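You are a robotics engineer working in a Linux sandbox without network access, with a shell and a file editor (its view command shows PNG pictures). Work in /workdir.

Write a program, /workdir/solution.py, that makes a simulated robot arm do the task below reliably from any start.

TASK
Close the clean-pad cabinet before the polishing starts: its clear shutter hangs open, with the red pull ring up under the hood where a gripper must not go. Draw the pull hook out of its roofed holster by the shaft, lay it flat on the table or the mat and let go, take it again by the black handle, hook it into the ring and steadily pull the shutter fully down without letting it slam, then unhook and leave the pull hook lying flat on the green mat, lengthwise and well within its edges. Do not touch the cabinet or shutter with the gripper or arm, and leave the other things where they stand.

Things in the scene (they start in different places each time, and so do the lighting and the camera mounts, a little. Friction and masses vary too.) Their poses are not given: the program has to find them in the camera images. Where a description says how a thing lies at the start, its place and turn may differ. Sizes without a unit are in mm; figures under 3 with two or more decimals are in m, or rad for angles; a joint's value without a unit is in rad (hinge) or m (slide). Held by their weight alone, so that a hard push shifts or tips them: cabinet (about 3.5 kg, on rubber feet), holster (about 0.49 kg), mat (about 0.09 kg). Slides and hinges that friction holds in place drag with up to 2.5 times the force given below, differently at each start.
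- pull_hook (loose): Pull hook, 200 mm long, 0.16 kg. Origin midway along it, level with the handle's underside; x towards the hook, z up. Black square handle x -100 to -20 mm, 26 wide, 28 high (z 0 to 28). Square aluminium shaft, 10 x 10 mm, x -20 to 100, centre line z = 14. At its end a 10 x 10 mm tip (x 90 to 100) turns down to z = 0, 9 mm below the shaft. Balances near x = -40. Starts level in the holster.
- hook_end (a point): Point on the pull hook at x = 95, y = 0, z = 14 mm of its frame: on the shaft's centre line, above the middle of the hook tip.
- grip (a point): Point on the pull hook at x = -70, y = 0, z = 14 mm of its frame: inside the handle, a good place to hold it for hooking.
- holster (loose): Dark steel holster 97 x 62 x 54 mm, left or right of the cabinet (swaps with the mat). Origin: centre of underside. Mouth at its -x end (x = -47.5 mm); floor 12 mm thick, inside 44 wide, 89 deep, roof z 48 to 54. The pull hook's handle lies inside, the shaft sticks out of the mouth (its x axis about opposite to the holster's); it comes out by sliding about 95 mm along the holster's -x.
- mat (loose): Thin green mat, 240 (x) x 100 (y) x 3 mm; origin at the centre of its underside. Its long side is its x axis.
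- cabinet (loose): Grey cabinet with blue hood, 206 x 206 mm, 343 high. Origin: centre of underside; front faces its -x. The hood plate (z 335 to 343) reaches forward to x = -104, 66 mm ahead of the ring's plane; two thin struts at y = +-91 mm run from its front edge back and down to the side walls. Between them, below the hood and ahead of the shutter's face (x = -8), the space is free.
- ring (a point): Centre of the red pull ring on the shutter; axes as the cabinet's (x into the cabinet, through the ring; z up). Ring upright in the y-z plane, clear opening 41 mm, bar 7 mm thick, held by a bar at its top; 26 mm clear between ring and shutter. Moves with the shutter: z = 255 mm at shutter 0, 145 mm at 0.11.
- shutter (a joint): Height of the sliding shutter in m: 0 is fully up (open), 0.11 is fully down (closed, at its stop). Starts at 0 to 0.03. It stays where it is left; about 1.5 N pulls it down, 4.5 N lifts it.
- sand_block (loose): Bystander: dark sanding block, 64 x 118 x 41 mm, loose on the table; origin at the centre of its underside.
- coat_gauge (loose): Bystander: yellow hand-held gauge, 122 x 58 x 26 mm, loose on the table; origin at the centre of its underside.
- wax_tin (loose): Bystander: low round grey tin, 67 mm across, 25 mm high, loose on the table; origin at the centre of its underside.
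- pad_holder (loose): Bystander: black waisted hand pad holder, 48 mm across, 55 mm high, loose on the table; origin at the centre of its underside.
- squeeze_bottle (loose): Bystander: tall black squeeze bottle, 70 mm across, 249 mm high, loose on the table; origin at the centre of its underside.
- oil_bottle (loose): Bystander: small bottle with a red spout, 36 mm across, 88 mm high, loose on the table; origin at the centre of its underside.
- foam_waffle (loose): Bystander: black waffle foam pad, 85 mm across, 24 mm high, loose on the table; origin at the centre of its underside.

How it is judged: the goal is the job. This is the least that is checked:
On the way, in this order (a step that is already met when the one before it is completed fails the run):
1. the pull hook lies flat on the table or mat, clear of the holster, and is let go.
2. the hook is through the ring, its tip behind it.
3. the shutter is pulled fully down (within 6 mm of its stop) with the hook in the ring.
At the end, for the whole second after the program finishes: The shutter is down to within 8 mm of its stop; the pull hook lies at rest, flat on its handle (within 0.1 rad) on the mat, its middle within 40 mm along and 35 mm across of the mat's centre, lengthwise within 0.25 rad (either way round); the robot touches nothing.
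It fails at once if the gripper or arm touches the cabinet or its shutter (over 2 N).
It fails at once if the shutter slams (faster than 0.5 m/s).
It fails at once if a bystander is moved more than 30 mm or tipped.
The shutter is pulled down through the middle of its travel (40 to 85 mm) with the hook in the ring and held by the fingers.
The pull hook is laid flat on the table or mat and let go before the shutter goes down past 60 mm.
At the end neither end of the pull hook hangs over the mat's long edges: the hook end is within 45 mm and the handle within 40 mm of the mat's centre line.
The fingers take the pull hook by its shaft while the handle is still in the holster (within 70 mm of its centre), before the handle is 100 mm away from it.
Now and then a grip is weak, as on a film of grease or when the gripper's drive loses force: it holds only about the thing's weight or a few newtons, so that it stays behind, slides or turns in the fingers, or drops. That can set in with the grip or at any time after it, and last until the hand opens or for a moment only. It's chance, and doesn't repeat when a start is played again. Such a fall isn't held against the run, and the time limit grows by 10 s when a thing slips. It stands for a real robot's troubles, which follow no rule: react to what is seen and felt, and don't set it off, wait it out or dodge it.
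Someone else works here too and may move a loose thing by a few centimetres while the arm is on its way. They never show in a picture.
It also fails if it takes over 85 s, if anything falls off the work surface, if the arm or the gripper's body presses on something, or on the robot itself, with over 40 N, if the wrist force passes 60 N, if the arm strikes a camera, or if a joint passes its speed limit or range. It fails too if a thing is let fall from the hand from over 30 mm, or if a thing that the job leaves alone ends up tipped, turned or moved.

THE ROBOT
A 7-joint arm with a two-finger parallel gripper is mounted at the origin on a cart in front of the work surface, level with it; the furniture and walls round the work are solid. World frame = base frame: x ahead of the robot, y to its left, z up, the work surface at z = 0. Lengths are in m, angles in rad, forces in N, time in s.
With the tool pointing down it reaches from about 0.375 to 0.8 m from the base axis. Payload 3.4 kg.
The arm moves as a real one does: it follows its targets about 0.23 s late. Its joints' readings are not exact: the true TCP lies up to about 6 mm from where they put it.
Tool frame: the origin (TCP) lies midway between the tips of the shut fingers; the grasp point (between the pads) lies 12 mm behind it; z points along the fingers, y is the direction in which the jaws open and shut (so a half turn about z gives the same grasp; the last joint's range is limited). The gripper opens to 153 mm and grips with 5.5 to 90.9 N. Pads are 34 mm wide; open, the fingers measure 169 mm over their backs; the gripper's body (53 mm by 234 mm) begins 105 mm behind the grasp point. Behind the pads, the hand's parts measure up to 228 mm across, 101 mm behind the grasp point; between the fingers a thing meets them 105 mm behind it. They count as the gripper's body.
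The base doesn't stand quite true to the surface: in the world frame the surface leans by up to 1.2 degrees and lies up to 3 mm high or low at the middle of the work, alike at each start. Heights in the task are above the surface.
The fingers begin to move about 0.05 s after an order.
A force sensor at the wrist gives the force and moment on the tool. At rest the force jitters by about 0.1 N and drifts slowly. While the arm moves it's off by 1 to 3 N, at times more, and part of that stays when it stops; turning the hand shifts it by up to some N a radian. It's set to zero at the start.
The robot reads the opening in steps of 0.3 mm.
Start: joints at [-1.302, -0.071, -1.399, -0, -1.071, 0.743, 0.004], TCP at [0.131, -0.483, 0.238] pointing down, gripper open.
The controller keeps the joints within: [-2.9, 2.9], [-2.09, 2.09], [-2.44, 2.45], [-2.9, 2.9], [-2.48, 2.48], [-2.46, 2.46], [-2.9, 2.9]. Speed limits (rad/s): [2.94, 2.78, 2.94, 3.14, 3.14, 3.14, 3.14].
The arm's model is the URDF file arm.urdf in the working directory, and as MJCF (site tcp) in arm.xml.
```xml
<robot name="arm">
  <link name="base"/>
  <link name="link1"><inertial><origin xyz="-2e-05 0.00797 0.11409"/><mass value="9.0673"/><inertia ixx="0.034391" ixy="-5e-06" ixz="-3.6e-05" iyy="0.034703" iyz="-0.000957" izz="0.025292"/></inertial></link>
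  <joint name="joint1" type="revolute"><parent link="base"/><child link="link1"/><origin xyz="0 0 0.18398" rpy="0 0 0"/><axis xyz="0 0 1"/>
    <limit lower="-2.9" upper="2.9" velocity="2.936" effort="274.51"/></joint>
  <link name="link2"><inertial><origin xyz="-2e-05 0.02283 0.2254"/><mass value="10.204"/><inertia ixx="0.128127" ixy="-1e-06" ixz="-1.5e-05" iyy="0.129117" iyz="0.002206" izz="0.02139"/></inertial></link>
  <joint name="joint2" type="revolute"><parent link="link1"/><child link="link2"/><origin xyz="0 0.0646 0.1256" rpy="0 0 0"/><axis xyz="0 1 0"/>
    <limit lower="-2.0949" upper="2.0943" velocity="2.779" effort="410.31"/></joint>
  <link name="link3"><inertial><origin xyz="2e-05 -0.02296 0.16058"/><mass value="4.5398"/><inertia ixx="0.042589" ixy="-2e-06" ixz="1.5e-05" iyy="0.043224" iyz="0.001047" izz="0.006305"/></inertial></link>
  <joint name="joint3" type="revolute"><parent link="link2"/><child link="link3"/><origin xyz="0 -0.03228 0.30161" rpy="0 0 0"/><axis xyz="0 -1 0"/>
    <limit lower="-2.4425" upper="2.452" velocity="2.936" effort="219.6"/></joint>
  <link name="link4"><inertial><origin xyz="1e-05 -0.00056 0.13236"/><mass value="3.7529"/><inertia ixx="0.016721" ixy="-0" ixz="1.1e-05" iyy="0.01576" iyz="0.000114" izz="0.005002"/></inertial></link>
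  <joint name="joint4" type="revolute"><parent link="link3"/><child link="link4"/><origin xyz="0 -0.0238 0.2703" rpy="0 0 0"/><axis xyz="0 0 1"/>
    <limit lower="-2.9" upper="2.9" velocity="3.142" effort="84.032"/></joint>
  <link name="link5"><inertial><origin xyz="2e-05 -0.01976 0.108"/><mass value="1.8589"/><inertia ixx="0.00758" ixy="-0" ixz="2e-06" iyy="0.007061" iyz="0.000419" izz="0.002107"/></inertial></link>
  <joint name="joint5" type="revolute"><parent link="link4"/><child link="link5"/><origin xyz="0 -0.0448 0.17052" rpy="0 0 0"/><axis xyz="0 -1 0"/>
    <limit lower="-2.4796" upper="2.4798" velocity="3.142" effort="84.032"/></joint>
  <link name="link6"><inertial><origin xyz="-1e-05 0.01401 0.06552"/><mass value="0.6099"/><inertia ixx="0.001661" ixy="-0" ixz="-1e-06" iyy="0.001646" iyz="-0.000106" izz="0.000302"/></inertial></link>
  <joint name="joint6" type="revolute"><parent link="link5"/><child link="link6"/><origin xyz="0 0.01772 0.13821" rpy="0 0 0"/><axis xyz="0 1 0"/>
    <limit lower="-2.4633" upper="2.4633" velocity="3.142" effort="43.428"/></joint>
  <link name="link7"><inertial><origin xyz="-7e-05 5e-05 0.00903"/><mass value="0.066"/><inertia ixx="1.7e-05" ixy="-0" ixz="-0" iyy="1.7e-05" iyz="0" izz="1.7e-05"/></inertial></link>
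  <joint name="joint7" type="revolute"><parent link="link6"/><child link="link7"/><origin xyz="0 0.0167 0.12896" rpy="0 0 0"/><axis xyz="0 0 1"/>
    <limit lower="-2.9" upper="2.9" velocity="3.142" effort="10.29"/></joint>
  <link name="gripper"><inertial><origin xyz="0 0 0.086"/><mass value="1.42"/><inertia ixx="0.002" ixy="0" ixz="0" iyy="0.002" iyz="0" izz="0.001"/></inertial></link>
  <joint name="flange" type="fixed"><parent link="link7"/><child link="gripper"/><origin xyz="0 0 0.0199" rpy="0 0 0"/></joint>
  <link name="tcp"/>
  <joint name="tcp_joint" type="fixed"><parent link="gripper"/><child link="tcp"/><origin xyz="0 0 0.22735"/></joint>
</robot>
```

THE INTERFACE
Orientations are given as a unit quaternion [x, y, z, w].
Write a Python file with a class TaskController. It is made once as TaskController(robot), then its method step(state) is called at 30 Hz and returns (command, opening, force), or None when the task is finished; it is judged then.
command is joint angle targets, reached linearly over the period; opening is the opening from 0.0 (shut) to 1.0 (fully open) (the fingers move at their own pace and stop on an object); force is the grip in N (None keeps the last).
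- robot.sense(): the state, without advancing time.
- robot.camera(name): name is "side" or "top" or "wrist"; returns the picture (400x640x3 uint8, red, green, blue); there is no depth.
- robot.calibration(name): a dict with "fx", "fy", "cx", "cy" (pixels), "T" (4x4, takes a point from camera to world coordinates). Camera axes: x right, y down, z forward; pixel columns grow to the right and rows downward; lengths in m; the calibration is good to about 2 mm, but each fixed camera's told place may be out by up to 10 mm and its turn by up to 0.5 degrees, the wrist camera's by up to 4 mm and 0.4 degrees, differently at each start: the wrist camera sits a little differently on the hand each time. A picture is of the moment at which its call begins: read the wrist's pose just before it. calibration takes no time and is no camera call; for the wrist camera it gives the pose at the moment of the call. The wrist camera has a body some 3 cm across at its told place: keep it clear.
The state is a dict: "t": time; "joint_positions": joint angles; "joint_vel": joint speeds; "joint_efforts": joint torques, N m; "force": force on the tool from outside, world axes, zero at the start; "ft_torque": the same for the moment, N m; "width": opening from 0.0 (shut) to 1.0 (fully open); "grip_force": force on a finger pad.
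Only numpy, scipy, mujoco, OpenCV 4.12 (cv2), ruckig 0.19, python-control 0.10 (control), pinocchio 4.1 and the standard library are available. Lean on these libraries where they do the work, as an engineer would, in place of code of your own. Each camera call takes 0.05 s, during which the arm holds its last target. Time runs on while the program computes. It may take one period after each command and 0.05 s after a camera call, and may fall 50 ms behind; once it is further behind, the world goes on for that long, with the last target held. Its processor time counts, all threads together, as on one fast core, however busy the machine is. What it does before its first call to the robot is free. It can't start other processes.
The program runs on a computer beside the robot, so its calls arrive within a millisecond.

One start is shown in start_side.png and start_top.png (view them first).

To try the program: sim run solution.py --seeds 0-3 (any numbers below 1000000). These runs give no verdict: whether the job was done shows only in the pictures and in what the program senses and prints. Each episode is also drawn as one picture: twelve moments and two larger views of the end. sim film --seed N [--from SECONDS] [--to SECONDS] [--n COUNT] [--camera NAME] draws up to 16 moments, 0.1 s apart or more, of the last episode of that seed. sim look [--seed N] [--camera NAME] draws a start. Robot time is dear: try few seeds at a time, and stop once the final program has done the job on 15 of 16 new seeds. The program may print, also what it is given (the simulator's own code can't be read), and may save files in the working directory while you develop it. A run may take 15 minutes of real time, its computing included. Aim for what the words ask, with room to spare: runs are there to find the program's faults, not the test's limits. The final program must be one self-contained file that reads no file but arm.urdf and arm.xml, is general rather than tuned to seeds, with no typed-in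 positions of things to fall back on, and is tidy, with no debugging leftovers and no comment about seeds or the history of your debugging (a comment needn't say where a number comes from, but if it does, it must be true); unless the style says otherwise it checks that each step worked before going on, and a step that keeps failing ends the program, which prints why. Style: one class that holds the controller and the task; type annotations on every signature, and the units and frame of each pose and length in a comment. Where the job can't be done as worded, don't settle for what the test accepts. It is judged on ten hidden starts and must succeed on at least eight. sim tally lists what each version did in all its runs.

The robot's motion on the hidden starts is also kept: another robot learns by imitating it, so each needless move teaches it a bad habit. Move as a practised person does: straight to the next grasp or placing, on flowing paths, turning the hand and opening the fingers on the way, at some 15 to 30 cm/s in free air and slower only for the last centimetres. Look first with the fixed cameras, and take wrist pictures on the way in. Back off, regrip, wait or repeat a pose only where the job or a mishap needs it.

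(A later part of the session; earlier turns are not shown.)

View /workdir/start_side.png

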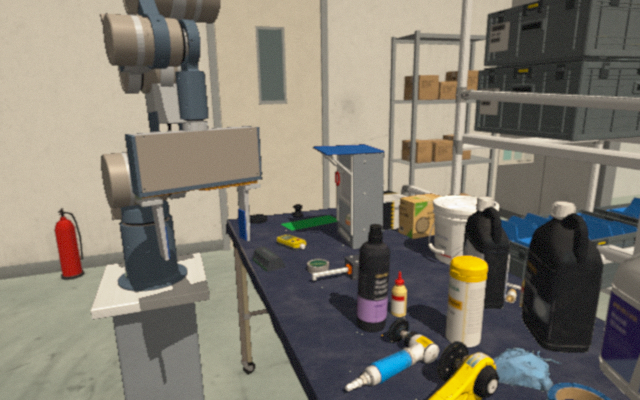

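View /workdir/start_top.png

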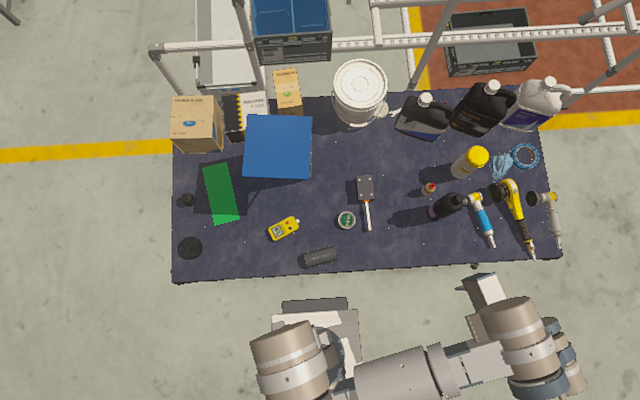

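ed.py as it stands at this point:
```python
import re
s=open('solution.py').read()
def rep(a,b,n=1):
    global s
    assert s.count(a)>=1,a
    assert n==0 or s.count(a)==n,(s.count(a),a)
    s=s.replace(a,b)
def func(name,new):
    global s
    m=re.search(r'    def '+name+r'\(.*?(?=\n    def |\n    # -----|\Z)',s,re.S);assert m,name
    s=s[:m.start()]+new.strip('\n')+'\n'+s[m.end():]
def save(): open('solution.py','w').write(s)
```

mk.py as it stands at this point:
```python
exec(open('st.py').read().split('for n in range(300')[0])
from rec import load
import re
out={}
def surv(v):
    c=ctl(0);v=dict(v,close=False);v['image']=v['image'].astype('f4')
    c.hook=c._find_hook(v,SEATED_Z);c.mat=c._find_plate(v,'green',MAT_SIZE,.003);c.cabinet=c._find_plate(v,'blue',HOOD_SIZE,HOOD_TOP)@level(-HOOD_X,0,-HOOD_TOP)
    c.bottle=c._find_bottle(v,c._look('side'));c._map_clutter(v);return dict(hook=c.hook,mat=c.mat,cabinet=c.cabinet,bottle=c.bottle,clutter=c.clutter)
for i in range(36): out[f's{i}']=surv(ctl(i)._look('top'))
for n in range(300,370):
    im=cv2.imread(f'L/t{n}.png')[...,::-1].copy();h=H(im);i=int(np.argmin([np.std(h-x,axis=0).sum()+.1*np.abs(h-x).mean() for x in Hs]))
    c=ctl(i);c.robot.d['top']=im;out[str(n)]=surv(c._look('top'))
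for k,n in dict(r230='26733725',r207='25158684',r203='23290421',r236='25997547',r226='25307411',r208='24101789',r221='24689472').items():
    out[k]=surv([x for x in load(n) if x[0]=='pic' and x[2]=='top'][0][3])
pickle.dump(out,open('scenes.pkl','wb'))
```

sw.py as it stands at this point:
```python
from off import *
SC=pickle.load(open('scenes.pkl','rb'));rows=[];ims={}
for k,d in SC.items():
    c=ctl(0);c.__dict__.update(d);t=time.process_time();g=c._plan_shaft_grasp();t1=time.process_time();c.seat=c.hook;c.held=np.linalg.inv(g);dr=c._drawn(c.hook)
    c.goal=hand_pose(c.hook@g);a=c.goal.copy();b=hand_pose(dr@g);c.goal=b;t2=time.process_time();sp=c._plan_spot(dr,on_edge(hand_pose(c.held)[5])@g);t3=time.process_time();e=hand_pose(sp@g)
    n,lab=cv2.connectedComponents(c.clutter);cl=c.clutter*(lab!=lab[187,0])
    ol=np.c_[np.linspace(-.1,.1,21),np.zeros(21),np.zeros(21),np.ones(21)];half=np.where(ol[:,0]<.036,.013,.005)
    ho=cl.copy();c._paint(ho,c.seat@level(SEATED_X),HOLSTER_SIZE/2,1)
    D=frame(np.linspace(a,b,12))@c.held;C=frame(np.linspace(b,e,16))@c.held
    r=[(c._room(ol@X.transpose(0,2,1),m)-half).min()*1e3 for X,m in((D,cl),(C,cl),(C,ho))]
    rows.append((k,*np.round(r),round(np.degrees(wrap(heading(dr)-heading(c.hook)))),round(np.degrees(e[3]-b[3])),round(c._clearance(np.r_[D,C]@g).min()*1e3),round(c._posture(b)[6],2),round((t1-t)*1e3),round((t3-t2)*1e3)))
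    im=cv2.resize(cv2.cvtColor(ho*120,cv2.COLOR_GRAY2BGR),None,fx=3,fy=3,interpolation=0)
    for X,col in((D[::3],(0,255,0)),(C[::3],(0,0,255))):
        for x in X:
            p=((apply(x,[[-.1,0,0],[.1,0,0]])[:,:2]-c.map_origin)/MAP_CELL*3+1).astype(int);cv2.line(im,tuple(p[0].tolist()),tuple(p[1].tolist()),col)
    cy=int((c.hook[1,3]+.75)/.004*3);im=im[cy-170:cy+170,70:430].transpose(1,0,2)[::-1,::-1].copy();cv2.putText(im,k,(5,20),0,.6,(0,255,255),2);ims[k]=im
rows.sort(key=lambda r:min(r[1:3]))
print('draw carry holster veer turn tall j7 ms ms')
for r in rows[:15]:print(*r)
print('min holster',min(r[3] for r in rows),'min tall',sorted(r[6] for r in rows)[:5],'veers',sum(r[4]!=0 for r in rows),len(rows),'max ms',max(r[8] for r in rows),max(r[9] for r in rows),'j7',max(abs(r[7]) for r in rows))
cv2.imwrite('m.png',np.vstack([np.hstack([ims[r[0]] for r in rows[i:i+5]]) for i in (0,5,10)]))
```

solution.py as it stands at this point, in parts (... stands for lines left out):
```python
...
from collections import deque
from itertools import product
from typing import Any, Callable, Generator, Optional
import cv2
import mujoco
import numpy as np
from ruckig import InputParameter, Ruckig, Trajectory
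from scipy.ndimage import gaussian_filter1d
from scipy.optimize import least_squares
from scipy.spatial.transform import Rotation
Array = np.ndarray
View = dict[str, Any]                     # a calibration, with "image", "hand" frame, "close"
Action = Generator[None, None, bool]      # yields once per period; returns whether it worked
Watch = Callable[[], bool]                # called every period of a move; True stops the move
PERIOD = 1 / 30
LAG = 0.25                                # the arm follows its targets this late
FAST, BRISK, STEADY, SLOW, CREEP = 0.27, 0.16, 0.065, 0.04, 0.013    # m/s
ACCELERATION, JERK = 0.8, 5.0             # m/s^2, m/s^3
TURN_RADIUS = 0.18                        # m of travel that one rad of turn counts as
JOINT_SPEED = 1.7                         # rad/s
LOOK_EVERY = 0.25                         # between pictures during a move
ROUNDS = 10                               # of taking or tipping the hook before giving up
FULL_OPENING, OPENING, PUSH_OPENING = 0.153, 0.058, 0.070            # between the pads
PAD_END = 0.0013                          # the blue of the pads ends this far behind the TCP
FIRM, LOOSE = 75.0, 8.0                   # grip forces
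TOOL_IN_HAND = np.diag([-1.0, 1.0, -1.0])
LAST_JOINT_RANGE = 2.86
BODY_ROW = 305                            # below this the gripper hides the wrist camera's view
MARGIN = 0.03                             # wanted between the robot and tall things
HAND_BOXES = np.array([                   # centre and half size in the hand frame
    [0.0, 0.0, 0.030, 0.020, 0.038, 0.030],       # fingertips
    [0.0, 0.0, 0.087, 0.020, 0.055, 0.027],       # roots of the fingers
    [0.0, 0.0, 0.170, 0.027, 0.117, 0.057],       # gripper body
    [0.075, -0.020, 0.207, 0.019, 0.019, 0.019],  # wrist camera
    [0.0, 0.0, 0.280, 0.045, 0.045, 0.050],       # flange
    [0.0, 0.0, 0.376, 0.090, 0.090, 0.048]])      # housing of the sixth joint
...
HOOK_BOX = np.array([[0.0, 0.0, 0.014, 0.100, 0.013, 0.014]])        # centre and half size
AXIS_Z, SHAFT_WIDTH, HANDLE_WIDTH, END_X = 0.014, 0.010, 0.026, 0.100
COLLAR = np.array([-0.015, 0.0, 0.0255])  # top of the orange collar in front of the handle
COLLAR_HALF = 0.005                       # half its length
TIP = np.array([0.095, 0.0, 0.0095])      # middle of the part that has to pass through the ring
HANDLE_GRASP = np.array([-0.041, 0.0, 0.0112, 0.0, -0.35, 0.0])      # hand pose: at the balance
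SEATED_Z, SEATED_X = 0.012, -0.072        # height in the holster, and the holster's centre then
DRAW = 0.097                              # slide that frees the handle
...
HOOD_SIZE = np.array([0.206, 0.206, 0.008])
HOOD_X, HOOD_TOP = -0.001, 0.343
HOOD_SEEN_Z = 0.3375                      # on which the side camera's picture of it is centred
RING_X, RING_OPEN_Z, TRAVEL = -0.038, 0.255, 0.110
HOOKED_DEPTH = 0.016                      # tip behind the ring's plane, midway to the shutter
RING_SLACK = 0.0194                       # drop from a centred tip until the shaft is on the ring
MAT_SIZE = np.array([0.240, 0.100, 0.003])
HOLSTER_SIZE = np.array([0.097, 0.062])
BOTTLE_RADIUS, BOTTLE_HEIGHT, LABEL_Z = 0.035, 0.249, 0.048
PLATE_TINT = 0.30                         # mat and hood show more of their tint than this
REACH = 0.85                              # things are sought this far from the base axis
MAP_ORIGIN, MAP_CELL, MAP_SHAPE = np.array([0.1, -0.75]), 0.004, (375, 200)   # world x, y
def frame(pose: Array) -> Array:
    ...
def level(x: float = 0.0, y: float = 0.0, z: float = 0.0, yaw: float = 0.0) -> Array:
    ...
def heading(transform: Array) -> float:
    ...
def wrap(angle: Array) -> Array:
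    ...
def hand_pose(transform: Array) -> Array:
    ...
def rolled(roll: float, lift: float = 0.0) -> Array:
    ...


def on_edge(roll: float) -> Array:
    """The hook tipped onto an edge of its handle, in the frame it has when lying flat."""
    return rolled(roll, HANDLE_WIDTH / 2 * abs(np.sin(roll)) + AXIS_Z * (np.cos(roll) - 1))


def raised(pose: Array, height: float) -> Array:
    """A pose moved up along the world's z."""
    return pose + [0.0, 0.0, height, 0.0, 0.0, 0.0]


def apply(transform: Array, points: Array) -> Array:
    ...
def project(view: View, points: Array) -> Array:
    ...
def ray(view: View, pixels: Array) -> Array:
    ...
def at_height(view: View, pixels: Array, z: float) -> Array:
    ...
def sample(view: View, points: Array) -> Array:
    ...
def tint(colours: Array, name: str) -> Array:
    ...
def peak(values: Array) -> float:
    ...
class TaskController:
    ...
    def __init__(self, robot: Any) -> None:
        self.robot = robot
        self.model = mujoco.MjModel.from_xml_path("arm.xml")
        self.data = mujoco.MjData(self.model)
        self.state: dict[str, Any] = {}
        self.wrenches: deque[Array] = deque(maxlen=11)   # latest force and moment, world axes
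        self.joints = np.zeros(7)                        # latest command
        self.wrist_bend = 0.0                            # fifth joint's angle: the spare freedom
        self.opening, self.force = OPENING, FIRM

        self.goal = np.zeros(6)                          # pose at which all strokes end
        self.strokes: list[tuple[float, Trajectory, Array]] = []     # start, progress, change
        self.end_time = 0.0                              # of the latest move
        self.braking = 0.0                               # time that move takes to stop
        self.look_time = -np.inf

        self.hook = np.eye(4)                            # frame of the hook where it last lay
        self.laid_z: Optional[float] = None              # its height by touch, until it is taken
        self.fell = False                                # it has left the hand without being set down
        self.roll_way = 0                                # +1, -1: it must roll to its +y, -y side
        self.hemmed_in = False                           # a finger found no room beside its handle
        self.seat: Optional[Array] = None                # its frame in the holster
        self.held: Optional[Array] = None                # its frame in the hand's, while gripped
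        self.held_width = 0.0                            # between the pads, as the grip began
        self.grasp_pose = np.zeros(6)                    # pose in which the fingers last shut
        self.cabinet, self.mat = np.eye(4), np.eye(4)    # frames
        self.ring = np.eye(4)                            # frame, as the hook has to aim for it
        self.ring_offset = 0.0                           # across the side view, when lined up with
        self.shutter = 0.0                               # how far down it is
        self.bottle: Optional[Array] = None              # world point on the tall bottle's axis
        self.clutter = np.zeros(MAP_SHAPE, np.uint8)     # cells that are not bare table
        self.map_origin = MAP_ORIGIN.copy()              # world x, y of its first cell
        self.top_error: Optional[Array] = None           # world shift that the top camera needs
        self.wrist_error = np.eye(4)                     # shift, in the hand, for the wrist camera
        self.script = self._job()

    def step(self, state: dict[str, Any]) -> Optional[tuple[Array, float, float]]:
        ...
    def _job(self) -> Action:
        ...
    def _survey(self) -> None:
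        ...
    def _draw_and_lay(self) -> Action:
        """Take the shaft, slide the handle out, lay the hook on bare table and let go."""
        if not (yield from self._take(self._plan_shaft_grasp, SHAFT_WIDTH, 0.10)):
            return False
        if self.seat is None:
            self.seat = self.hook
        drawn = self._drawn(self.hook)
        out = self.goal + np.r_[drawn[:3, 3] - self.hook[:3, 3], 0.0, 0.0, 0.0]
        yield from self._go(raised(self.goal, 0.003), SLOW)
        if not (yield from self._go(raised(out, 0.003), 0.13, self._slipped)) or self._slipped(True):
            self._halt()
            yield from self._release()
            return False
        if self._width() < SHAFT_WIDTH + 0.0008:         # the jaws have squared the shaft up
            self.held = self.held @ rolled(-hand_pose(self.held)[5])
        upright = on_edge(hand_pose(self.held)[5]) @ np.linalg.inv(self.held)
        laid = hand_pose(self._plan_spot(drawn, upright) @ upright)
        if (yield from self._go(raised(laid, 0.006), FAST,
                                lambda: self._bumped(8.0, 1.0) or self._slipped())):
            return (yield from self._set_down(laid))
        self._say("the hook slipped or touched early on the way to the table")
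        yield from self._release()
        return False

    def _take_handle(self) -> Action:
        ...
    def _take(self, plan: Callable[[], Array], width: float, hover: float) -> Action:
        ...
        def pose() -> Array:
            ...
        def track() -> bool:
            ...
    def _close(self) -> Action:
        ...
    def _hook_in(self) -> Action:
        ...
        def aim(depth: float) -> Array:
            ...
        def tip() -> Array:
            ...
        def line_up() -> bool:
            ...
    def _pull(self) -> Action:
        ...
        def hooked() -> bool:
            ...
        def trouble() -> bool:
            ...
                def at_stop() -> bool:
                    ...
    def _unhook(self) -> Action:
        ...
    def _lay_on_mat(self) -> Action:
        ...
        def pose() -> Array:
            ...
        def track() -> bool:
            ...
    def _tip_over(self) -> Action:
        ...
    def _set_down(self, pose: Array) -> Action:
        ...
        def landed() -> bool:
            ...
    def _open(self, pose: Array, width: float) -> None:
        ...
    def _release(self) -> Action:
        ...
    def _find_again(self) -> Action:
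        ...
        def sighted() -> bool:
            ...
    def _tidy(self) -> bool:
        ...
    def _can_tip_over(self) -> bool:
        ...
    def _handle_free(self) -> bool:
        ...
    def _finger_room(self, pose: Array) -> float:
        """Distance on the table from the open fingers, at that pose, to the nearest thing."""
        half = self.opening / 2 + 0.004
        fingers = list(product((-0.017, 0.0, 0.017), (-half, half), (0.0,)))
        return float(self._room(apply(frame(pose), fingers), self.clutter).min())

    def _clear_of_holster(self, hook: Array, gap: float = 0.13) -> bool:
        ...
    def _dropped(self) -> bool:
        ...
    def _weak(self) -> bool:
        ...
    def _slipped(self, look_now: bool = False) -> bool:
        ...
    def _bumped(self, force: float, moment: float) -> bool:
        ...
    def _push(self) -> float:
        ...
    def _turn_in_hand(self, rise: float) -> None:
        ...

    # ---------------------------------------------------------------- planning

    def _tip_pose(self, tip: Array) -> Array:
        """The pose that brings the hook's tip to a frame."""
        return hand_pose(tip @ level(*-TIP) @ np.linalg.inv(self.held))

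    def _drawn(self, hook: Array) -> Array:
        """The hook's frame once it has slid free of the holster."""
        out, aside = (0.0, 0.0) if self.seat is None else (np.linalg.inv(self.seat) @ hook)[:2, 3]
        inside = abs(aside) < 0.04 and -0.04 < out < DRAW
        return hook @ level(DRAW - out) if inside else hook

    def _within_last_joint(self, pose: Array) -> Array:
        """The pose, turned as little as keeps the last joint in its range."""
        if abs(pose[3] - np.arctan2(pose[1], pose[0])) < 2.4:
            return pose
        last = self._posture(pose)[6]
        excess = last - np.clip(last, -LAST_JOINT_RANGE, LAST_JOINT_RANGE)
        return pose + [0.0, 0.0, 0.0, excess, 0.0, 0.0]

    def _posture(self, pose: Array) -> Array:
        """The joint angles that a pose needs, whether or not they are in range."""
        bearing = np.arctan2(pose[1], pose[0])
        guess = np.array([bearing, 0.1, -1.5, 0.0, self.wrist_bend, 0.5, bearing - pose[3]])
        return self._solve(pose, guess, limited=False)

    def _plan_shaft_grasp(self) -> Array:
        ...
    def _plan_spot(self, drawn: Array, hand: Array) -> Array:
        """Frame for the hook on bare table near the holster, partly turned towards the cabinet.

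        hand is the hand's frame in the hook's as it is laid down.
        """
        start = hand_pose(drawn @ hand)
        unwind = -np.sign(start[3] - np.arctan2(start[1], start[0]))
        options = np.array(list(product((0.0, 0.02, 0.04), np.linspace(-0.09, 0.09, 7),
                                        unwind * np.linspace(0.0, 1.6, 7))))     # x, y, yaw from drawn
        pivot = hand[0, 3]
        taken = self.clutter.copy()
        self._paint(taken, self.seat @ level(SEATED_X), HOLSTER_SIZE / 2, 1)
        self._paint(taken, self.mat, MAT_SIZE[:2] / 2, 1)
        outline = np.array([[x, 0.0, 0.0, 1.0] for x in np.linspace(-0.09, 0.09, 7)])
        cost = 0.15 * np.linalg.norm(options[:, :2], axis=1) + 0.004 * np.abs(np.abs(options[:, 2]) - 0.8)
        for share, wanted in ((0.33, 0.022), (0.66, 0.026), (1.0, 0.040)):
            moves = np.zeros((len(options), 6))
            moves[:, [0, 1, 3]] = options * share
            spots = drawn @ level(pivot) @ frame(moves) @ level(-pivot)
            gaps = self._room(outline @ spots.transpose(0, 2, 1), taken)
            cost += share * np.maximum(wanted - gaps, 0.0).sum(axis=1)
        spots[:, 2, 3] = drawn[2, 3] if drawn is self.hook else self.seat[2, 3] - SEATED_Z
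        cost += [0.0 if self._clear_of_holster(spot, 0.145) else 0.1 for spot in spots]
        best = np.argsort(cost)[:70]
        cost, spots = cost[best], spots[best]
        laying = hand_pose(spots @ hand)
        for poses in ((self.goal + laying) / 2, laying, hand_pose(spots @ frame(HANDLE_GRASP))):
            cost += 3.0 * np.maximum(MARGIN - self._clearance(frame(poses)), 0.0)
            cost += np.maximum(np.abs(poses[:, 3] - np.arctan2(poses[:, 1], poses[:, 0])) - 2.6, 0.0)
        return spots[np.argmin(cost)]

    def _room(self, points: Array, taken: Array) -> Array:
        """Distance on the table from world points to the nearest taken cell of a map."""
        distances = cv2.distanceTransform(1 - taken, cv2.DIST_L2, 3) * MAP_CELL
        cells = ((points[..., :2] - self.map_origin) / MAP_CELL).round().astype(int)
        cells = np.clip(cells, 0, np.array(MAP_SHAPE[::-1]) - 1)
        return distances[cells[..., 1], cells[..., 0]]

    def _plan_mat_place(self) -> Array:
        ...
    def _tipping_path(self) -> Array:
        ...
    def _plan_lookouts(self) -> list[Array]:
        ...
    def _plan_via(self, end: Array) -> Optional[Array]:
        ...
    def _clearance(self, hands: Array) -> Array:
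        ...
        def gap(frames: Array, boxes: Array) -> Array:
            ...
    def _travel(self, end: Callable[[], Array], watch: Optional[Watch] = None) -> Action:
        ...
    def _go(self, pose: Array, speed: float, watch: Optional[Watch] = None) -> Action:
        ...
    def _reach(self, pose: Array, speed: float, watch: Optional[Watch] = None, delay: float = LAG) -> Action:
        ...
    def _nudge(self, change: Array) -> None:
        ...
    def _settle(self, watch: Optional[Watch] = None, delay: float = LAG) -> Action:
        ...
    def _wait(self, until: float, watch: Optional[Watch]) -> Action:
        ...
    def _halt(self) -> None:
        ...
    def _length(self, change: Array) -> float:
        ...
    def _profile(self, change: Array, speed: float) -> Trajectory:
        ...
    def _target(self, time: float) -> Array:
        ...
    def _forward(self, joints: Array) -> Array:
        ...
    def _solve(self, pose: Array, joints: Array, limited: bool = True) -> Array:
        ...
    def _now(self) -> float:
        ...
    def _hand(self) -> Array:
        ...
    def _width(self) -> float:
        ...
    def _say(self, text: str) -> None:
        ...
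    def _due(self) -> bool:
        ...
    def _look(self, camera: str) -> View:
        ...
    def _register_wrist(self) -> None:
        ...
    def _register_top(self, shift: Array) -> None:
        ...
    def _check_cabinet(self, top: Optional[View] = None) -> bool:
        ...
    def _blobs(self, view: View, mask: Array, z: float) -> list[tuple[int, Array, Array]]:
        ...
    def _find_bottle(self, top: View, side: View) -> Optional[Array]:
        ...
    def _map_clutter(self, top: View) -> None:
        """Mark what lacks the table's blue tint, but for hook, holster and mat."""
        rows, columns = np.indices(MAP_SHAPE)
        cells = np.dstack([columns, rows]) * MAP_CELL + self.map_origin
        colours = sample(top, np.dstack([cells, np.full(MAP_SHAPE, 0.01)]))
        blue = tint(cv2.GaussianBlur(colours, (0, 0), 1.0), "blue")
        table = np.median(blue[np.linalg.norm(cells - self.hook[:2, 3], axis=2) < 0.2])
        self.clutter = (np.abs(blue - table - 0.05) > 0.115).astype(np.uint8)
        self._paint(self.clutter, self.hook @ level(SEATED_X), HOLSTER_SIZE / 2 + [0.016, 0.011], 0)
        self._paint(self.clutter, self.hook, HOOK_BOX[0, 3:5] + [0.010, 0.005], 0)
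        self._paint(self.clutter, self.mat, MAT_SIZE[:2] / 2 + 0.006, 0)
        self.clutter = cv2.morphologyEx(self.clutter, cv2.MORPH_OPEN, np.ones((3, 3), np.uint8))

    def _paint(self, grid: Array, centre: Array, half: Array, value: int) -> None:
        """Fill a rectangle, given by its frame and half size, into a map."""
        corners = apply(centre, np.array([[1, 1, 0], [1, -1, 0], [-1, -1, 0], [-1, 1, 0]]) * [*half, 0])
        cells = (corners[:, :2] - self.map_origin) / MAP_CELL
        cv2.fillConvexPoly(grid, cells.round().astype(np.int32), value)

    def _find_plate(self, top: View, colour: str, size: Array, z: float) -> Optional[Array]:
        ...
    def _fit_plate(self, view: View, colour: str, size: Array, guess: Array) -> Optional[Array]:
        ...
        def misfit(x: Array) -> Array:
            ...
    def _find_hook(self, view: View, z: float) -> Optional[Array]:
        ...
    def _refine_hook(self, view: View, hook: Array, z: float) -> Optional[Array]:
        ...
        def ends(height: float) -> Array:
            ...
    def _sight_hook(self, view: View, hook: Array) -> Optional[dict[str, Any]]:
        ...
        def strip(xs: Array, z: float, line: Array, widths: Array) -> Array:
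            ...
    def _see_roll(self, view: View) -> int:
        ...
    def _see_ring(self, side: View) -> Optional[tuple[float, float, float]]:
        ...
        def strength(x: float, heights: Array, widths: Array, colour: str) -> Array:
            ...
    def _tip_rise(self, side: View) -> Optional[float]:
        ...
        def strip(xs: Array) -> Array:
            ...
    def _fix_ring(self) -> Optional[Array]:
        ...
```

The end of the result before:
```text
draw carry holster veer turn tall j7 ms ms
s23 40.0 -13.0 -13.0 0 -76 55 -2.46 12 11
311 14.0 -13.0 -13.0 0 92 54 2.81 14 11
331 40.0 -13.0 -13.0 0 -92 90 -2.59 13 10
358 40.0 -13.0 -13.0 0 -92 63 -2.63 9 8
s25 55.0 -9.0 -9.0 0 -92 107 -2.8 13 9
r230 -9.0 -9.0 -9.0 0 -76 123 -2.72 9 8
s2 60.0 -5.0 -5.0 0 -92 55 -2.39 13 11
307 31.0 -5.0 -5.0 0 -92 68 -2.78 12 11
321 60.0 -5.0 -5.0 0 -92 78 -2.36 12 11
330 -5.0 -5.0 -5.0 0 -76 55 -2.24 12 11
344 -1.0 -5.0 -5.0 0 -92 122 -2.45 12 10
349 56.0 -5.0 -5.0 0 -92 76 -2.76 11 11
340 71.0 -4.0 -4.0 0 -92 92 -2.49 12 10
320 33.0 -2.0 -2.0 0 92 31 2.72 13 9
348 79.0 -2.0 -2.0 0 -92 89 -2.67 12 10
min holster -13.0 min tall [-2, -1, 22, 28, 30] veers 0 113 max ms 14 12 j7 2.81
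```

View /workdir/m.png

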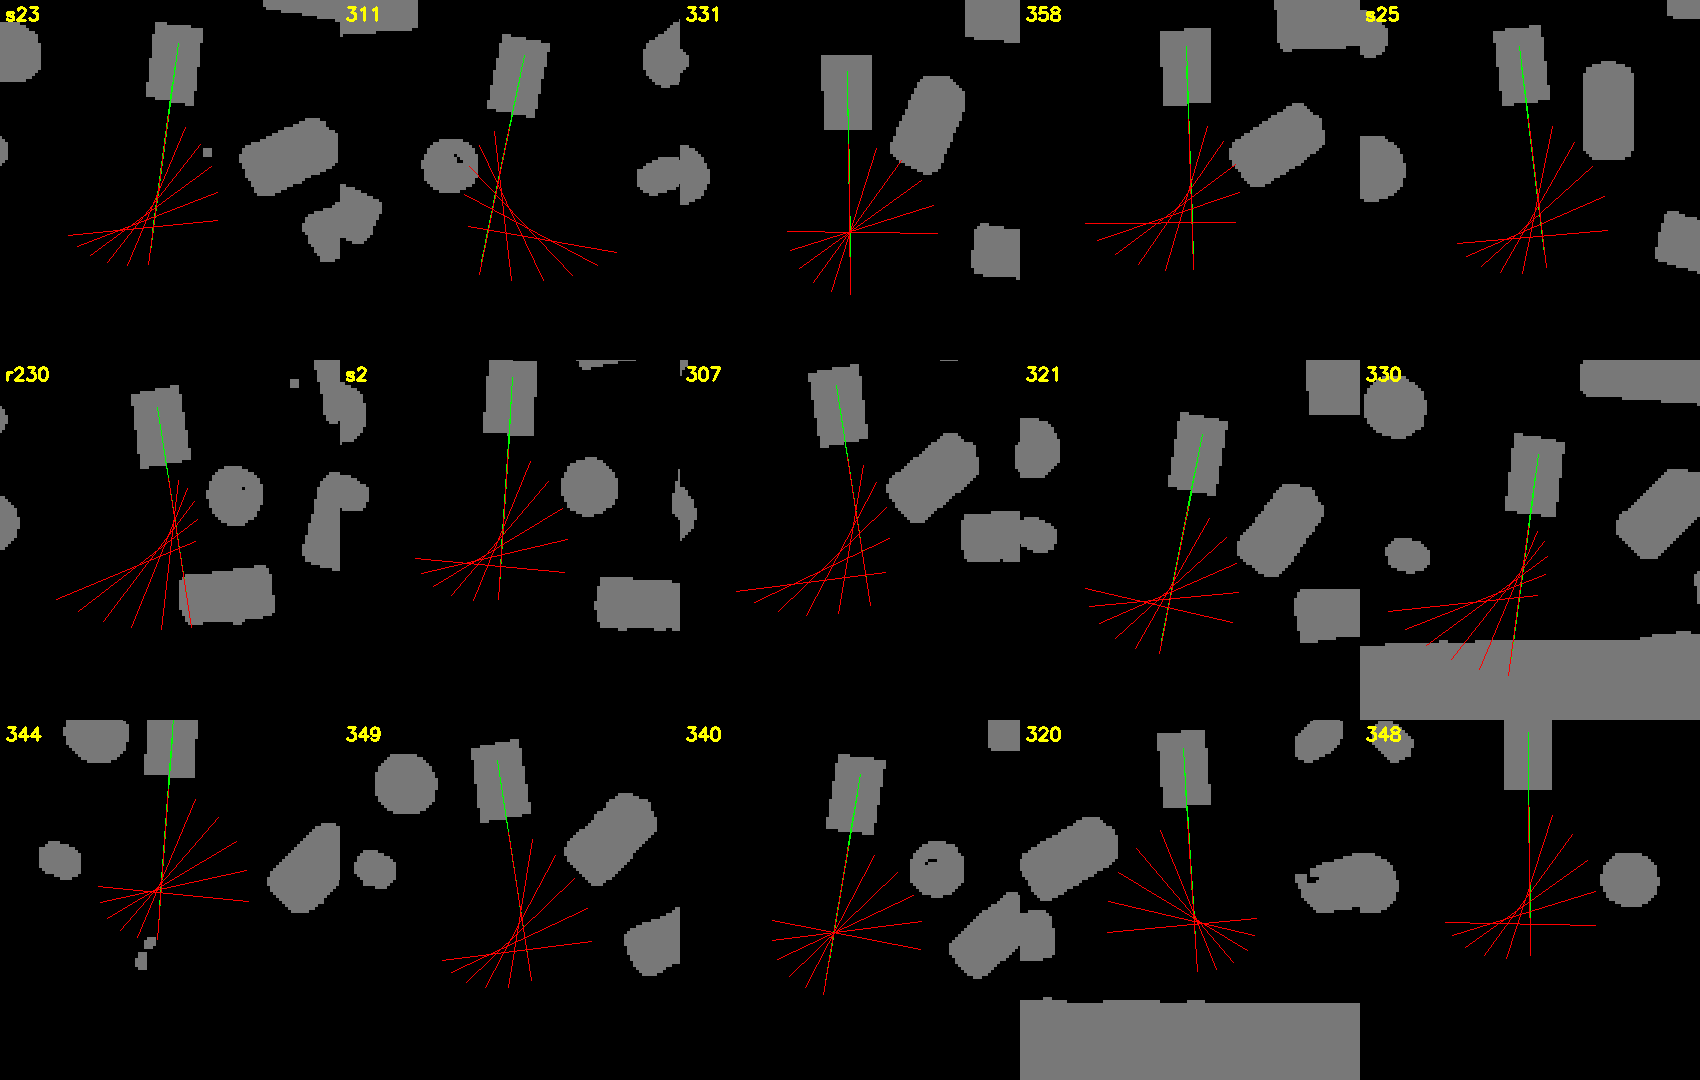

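```bash
cd /workdir && cp solution.py bak22.py && cat > e23.py <<'EOF'
from ed import *
rep('''def raised(''','''def swept(start: Array, pivot: float, moves: Array, steps: int) -> Array:
    """Frames [step, move] along moves (x, y, yaw) in a start frame, turning about x = pivot in it."""
    poses = np.zeros((steps, len(moves), 6))
    poses[..., [0, 1, 3]] = np.linspace(1 / steps, 1.0, steps)[:, None, None] * moves
    return start @ level(pivot) @ frame(poses.reshape(-1, 6)).reshape(steps, -1, 4, 4) @ level(-pivot)


def raised(''')
func('_drawn','''
    def _drawn(self, hook: Array) -> Array:
        """The hook's frame once it has slid free of the holster, veering if a thing lies ahead."""
        out, aside = (0.0, 0.0) if self.seat is None else (np.linalg.inv(self.seat) @ hook)[:2, 3]
        if not (abs(aside) < 0.04 and -0.04 < out < DRAW):
            return hook
        moves = np.array([[DRAW, 0.0, veer] for veer in (0.0, 0.15, -0.15, 0.3, -0.3, 0.45, -0.45)])
        moves *= (DRAW - out) / DRAW
        paths = swept(hook, -0.085, moves, 5)
        bearings = np.arctan2(paths[-1, :, 1, 3], paths[-1, :, 0, 3])
        winding = np.abs(hand_pose(hook)[3] + moves[:, 2] - bearings)
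        cost = (4.0 * self._crowding(paths, self.things, PASSING).max(axis=0) + 0.02 * np.abs(moves[:, 2])
                + np.maximum(winding - max(winding[0], 2.6), 0.0))
        return paths[-1, np.argmin(cost)]
''')
rep('''        options = np.array(list(product((0.0, 0.02, 0.04), np.linspace(-0.09, 0.09, 7),
                                        unwind * np.linspace(0.0, 1.6, 7))))     # x, y, yaw from drawn
        pivot = hand[0, 3]
        taken = self.clutter.copy()
''','''        moves = np.array(list(product((0.0, 0.02, 0.04), np.linspace(-0.12, 0.12, 9),
                                      unwind * np.linspace(0.0, 1.6, 7))))
        paths = swept(drawn, hand[0, 3], moves, 8)
        spots = paths[-1]
        taken = self.things.copy()
''')
import ed,re
a=ed.s.index("        outline = np.array([[x, 0.0, 0.0, 1.0] for x in np.linspace(-0.09");b=ed.s.index("        spots[:, 2, 3] = drawn")
ed.s=ed.s[:a]+'''        crowding = self._crowding(paths, taken, PASSING)
        cost = (0.15 * np.linalg.norm(moves[:, :2], axis=1) + 0.004 * np.abs(np.abs(moves[:, 2]) - 0.8)
                + 6.0 * crowding.max(axis=0) + crowding.sum(axis=0)
                + 2.0 * self._crowding(spots, taken | self.off_table, 0.025))
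'''+ed.s[b:]
rep('''    def _room(''','''    def _crowding(self, hooks: Array, taken: Array, wanted: float) -> Array:
        """For each frame of the hook, by how much its gap to a map's taken cells falls short."""
        xs = np.linspace(-0.092, 0.096, 11)
        axis = np.c_[xs, np.zeros((len(xs), 2)), np.ones_like(xs)] @ np.swapaxes(hooks, -1, -2)
        gaps = self._room(axis, taken) - np.where(xs < 0.05, 0.015, 0.006)       # handle and fingers
        return np.maximum(wanted - gaps.min(axis=-1), 0.0)

    def _room(''')
rep("self._room(apply(frame(pose), fingers), self.clutter)","self._room(apply(frame(pose), fingers), self.things)")
rep('''        self.clutter = np.zeros(MAP_SHAPE, np.uint8)     # cells that are not bare table
        self.map_origin = MAP_ORIGIN.copy()              # world x, y of its first cell
''','''        self.things = np.zeros(MAP_SHAPE, np.uint8)      # map of the cells that bystanders take
        self.off_table = np.zeros(MAP_SHAPE, np.uint8)   # and of those past its edge or under the hood
        self.map_origin = MAP_ORIGIN.copy()              # world x, y of their first cell
''')
a=ed.s.index("        self.clutter = (np.abs(blue");b=ed.s.index("    def _paint(")
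ed.s=ed.s[:a]+'''        clutter = (np.abs(blue - table - 0.05) > 0.115).astype(np.uint8)
        self._paint(clutter, self.hook @ level(SEATED_X), HOLSTER_SIZE / 2 + [0.016, 0.011], 0)
        self._paint(clutter, self.hook, HOOK_BOX[0, 3:5] + [0.010, 0.005], 0)
        self._paint(clutter, self.mat, MAT_SIZE[:2] / 2 + 0.006, 0)
        self.off_table = cv2.morphologyEx(clutter, cv2.MORPH_OPEN, np.ones((31, 31), np.uint8))
        self.things = cv2.morphologyEx(clutter - self.off_table, cv2.MORPH_OPEN, np.ones((5, 5), np.uint8))

'''+ed.s[b:]
rep('''        out = self.goal + np.r_[drawn[:3, 3] - self.hook[:3, 3], 0.0, 0.0, 0.0]
''','''        out = np.r_[apply(drawn @ np.linalg.inv(self.hook), self.goal[:3]), self.goal[3:]]
        out[3] += wrap(heading(drawn) - heading(self.hook))
''')
rep("HAND_BOXES = ","PASSING = 0.014                           # wanted between the moving hook and low things\nHAND_BOXES = ")
save()
EOF
python3 e23.py; sed -i 's/clutter=c.clutter)/things=c.things,off_table=c.off_table)/' mk.py; sed -i 's/n,lab=cv2.connectedComponents(c.clutter);cl=.*/cl=c.things/; s/cv2.cvtColor(ho\*120,/cv2.cvtColor(ho*120+c.off_table*50,/' sw.py; sed -i 's/c.clutter/c.things/' off.py; echo "print([r for r in rows if r[6]<25]);print([r[:6] for r in rows if r[4] or abs(r[5])<40 or r[0][0]=='r'])" >> sw.py; python3 mk.py; python3 sw.py
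```

View /workdir/m.png

```text
draw carry holster veer turn tall j7 ms ms
s29 63.0 6.0 6.0 0 -76 62 -2.46 15 14
333 48.0 6.0 6.0 0 -92 41 -2.77 10 9
r208 44.0 6.0 6.0 0 -92 52 -2.69 10 9
s4 48.0 9.0 4.0 0 -76 107 -2.42 15 14
320 79.0 9.0 8.0 0 76 31 2.72 10 9
340 71.0 9.0 6.0 0 -76 92 -2.49 10 9
363 86.0 9.0 6.0 0 -92 69 -2.73 12 13
339 111.0 10.0 6.0 0 92 73 2.53 10 10
305 105.0 11.0 6.0 0 -92 79 -2.47 10 9
352 105.0 11.0 8.0 0 -92 65 -2.73 16 10
r226 25.0 11.0 9.0 0 46 29 2.75 10 10
300 90.0 12.0 4.0 0 -92 72 -2.69 14 14
342 94.0 12.0 4.0 0 92 67 2.77 11 10
327 86.0 13.0 6.0 0 92 80 2.5 10 10
331 44.0 13.0 6.0 0 -76 90 -2.59 10 9
min holster 2.0 min tall [-2, -1, 22, 28, 29] veers 1 113 max ms 16 15 j7 2.81
[('345', np.float64(52.0), np.float64(51.0), np.float64(8.0), 0, 76, -2, np.float64(1.56), 12, 9), ('334', np.float64(55.0), np.float64(56.0), np.float64(6.0), 0, 61, -1, np.float64(1.48), 10, 9), ('338', np.float64(90.0), np.float64(71.0), np.float64(9.0), 0, 15, 22, np.float64(2.09), 10, 9)]
[('r208', np.float64(44.0), np.float64(6.0), np.float64(6.0), 0, -92), ('r226', np.float64(25.0), np.float64(11.0), np.float64(9.0), 0, 46), ('r230', np.float64(17.0), np.float64(14.0), np.float64(10.0), -26, -61), ('s9', np.float64(18.0), np.float64(18.0), np.float64(6.0), 0, -15), ('r203', np.float64(21.0), np.float64(21.0), np.float64(6.0), 0, 92), ('r236', np.float64(79.0), np.float64(21.0), np.float64(6.0), 0, 92), ('r207', np.float64(46.0), np.float64(25.0), np.float64(6.0), 0, -46), ('r221', np.float64(102.0), np.float64(33.0), np.float64(6.0), 0, 92), ('s26', np.float64(38.0), np.float64(38.0), np.float64(6.0), 0, 31), ('s7', np.float64(40.0), np.float64(40.0), np.float64(6.0), 0, -31), ('s8', np.float64(75.0), np.float64(44.0), np.float64(6.0), 0, 31), ('338', np.float64(90.0), np.float64(71.0), np.float64(9.0), 0, 15)]
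```

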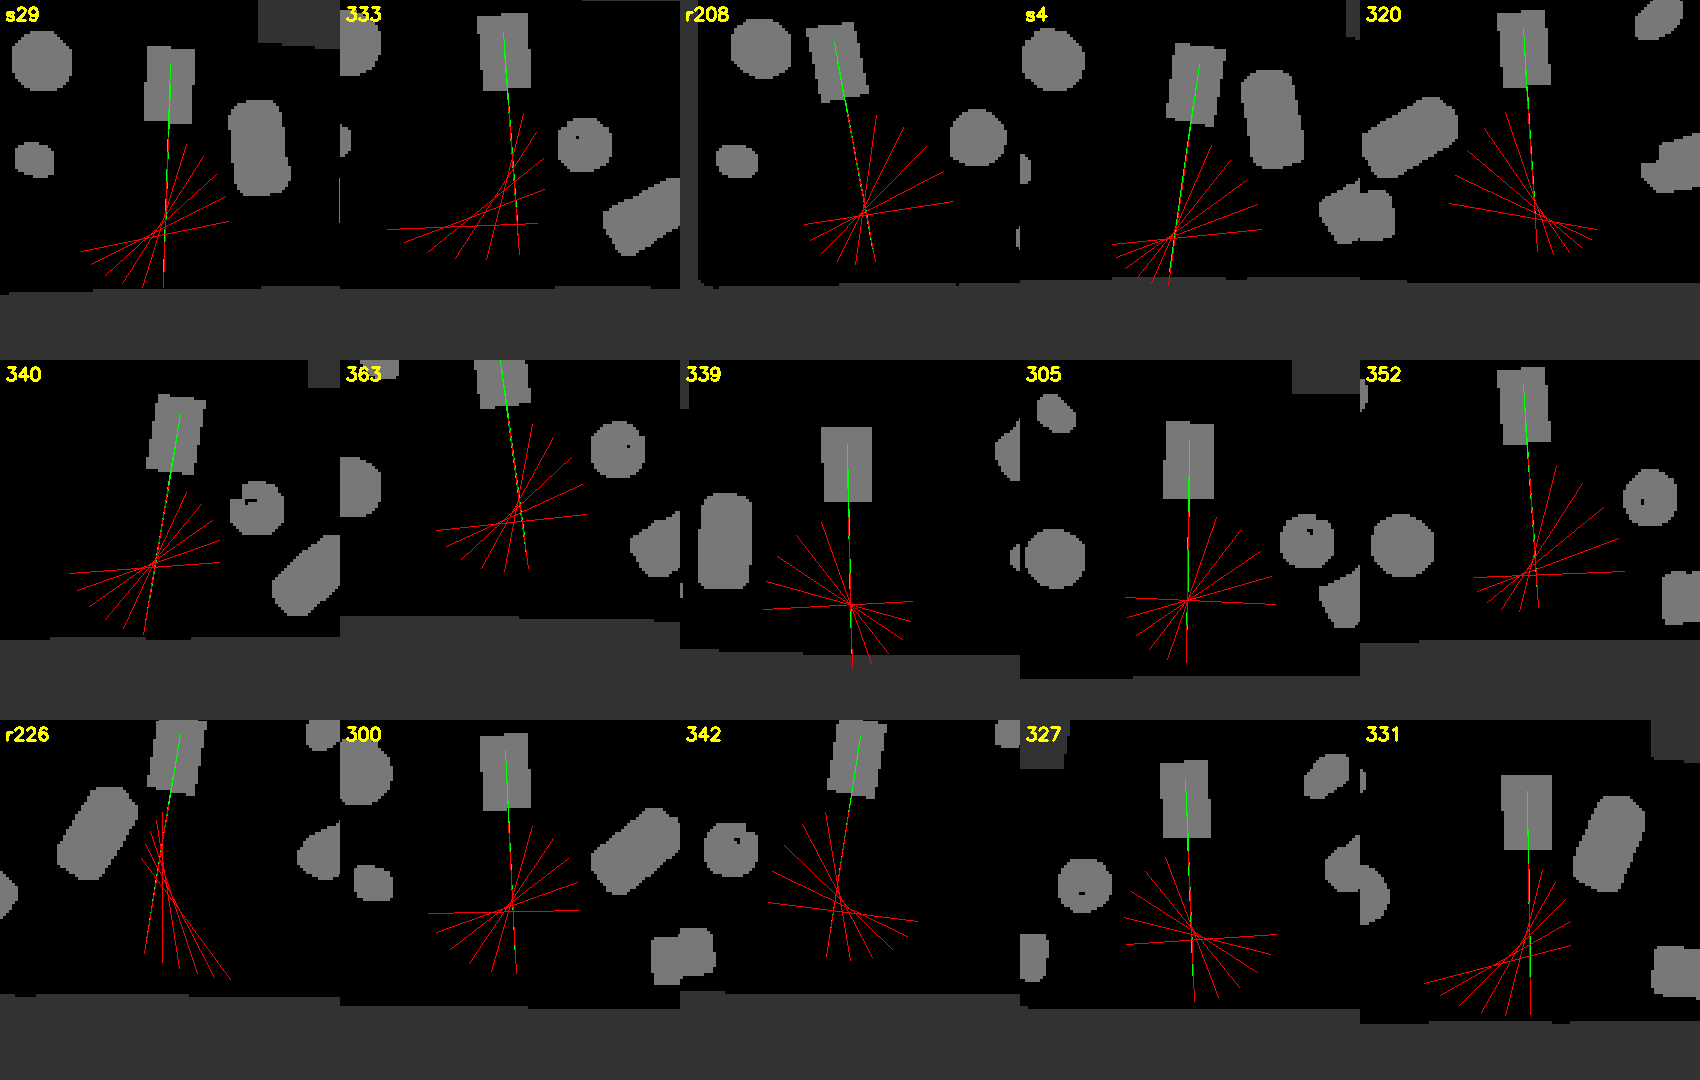

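```bash
cd /workdir && cat > e24.py <<'EOF'
from ed import *
rep("self._paint(taken, self.seat @ level(SEATED_X), HOLSTER_SIZE / 2, 1)","self._paint(taken, self.seat @ level(SEATED_X), HOLSTER_SIZE / 2 - 0.008, 1)     # may pass closer")
rep("PASSING = 0.014","PASSING = 0.016")
save()
EOF
python3 e24.py; python3 sw.py | cut -c1-150 | sed -n '1,6p;17p'; for s in 230 334 345 311; do sim run solution.py --seeds $s | grep -v "run$"; sim tally | tail -1; done
```

```text
draw carry holster veer turn tall j7 ms ms
s4 48.0 9.0 4.0 0 -76 107 -2.42 14 14
320 79.0 9.0 8.0 0 76 31 2.72 14 13
340 71.0 9.0 6.0 0 -76 92 -2.49 14 14
363 86.0 9.0 6.0 0 -92 69 -2.73 14 15
339 111.0 10.0 6.0 0 92 73 2.53 15 14
min holster 2.0 min tall [-2, -1, 22, 28, 29] veers 1 113 max ms 16 15 j7 2.81
seed 230: ran (23.25 s)
  peaks (forces smoothed over 0.04 s; joint_speed as a share of its limit): {'wrist_N': 13.66, 'joint_speed': 0.47}
  printed:
    21.9 s: shutter closed, hook on the mat
seed 230 drawn, picture: /workdir/pics/film_148_230.png
version 24, solution.py as it stands: 1 runs, on seeds 230; peak wrist force 14 N, highest fall 0 mm, largest shift of a thing to be left alone 1 mm
seed 334: ran (25.73 s)
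  peaks (forces smoothed over 0.04 s; joint_speed as a share of its limit): {'wrist_N': 9.8, 'joint_speed': 0.5}
  printed:
    24.4 s: shutter closed, hook on the mat
seed 334 drawn, picture: /workdir/pics/film_149_334.png
version 24, solution.py as it stands: 2 runs, on seeds 230,334; peak wrist force 14 N, highest fall 0 mm, largest shift of a thing to be left alone 2 mm
seed 345: ran (25.37 s)
  peaks (forces smoothed over 0.04 s; joint_speed as a share of its limit): {'wrist_N': 9.45, 'joint_speed': 0.6}
  printed:
    24.1 s: shutter closed, hook on the mat
seed 345 drawn, picture: /workdir/pics/film_150_345.png
version 24, solution.py as it stands: 3 runs, on seeds 230,334,345; peak wrist force 14 N, highest fall 0 mm, largest shift of a thing to be left alone 2 mm
seed 311: ran (22.43 s)
  peaks (forces smoothed over 0.04 s; joint_speed as a share of its limit): {'wrist_N': 9.79, 'joint_speed': 0.54}
  printed:
    21.1 s: shutter closed, hook on the mat
seed 311 drawn, picture: /workdir/pics/film_151_311.png
version 24, solution.py as it stands: 4 runs, on seeds 230,311,334,345; peak wrist force 14 N, highest fall 0 mm, largest shift of a thing to be left alone 2 mm
```

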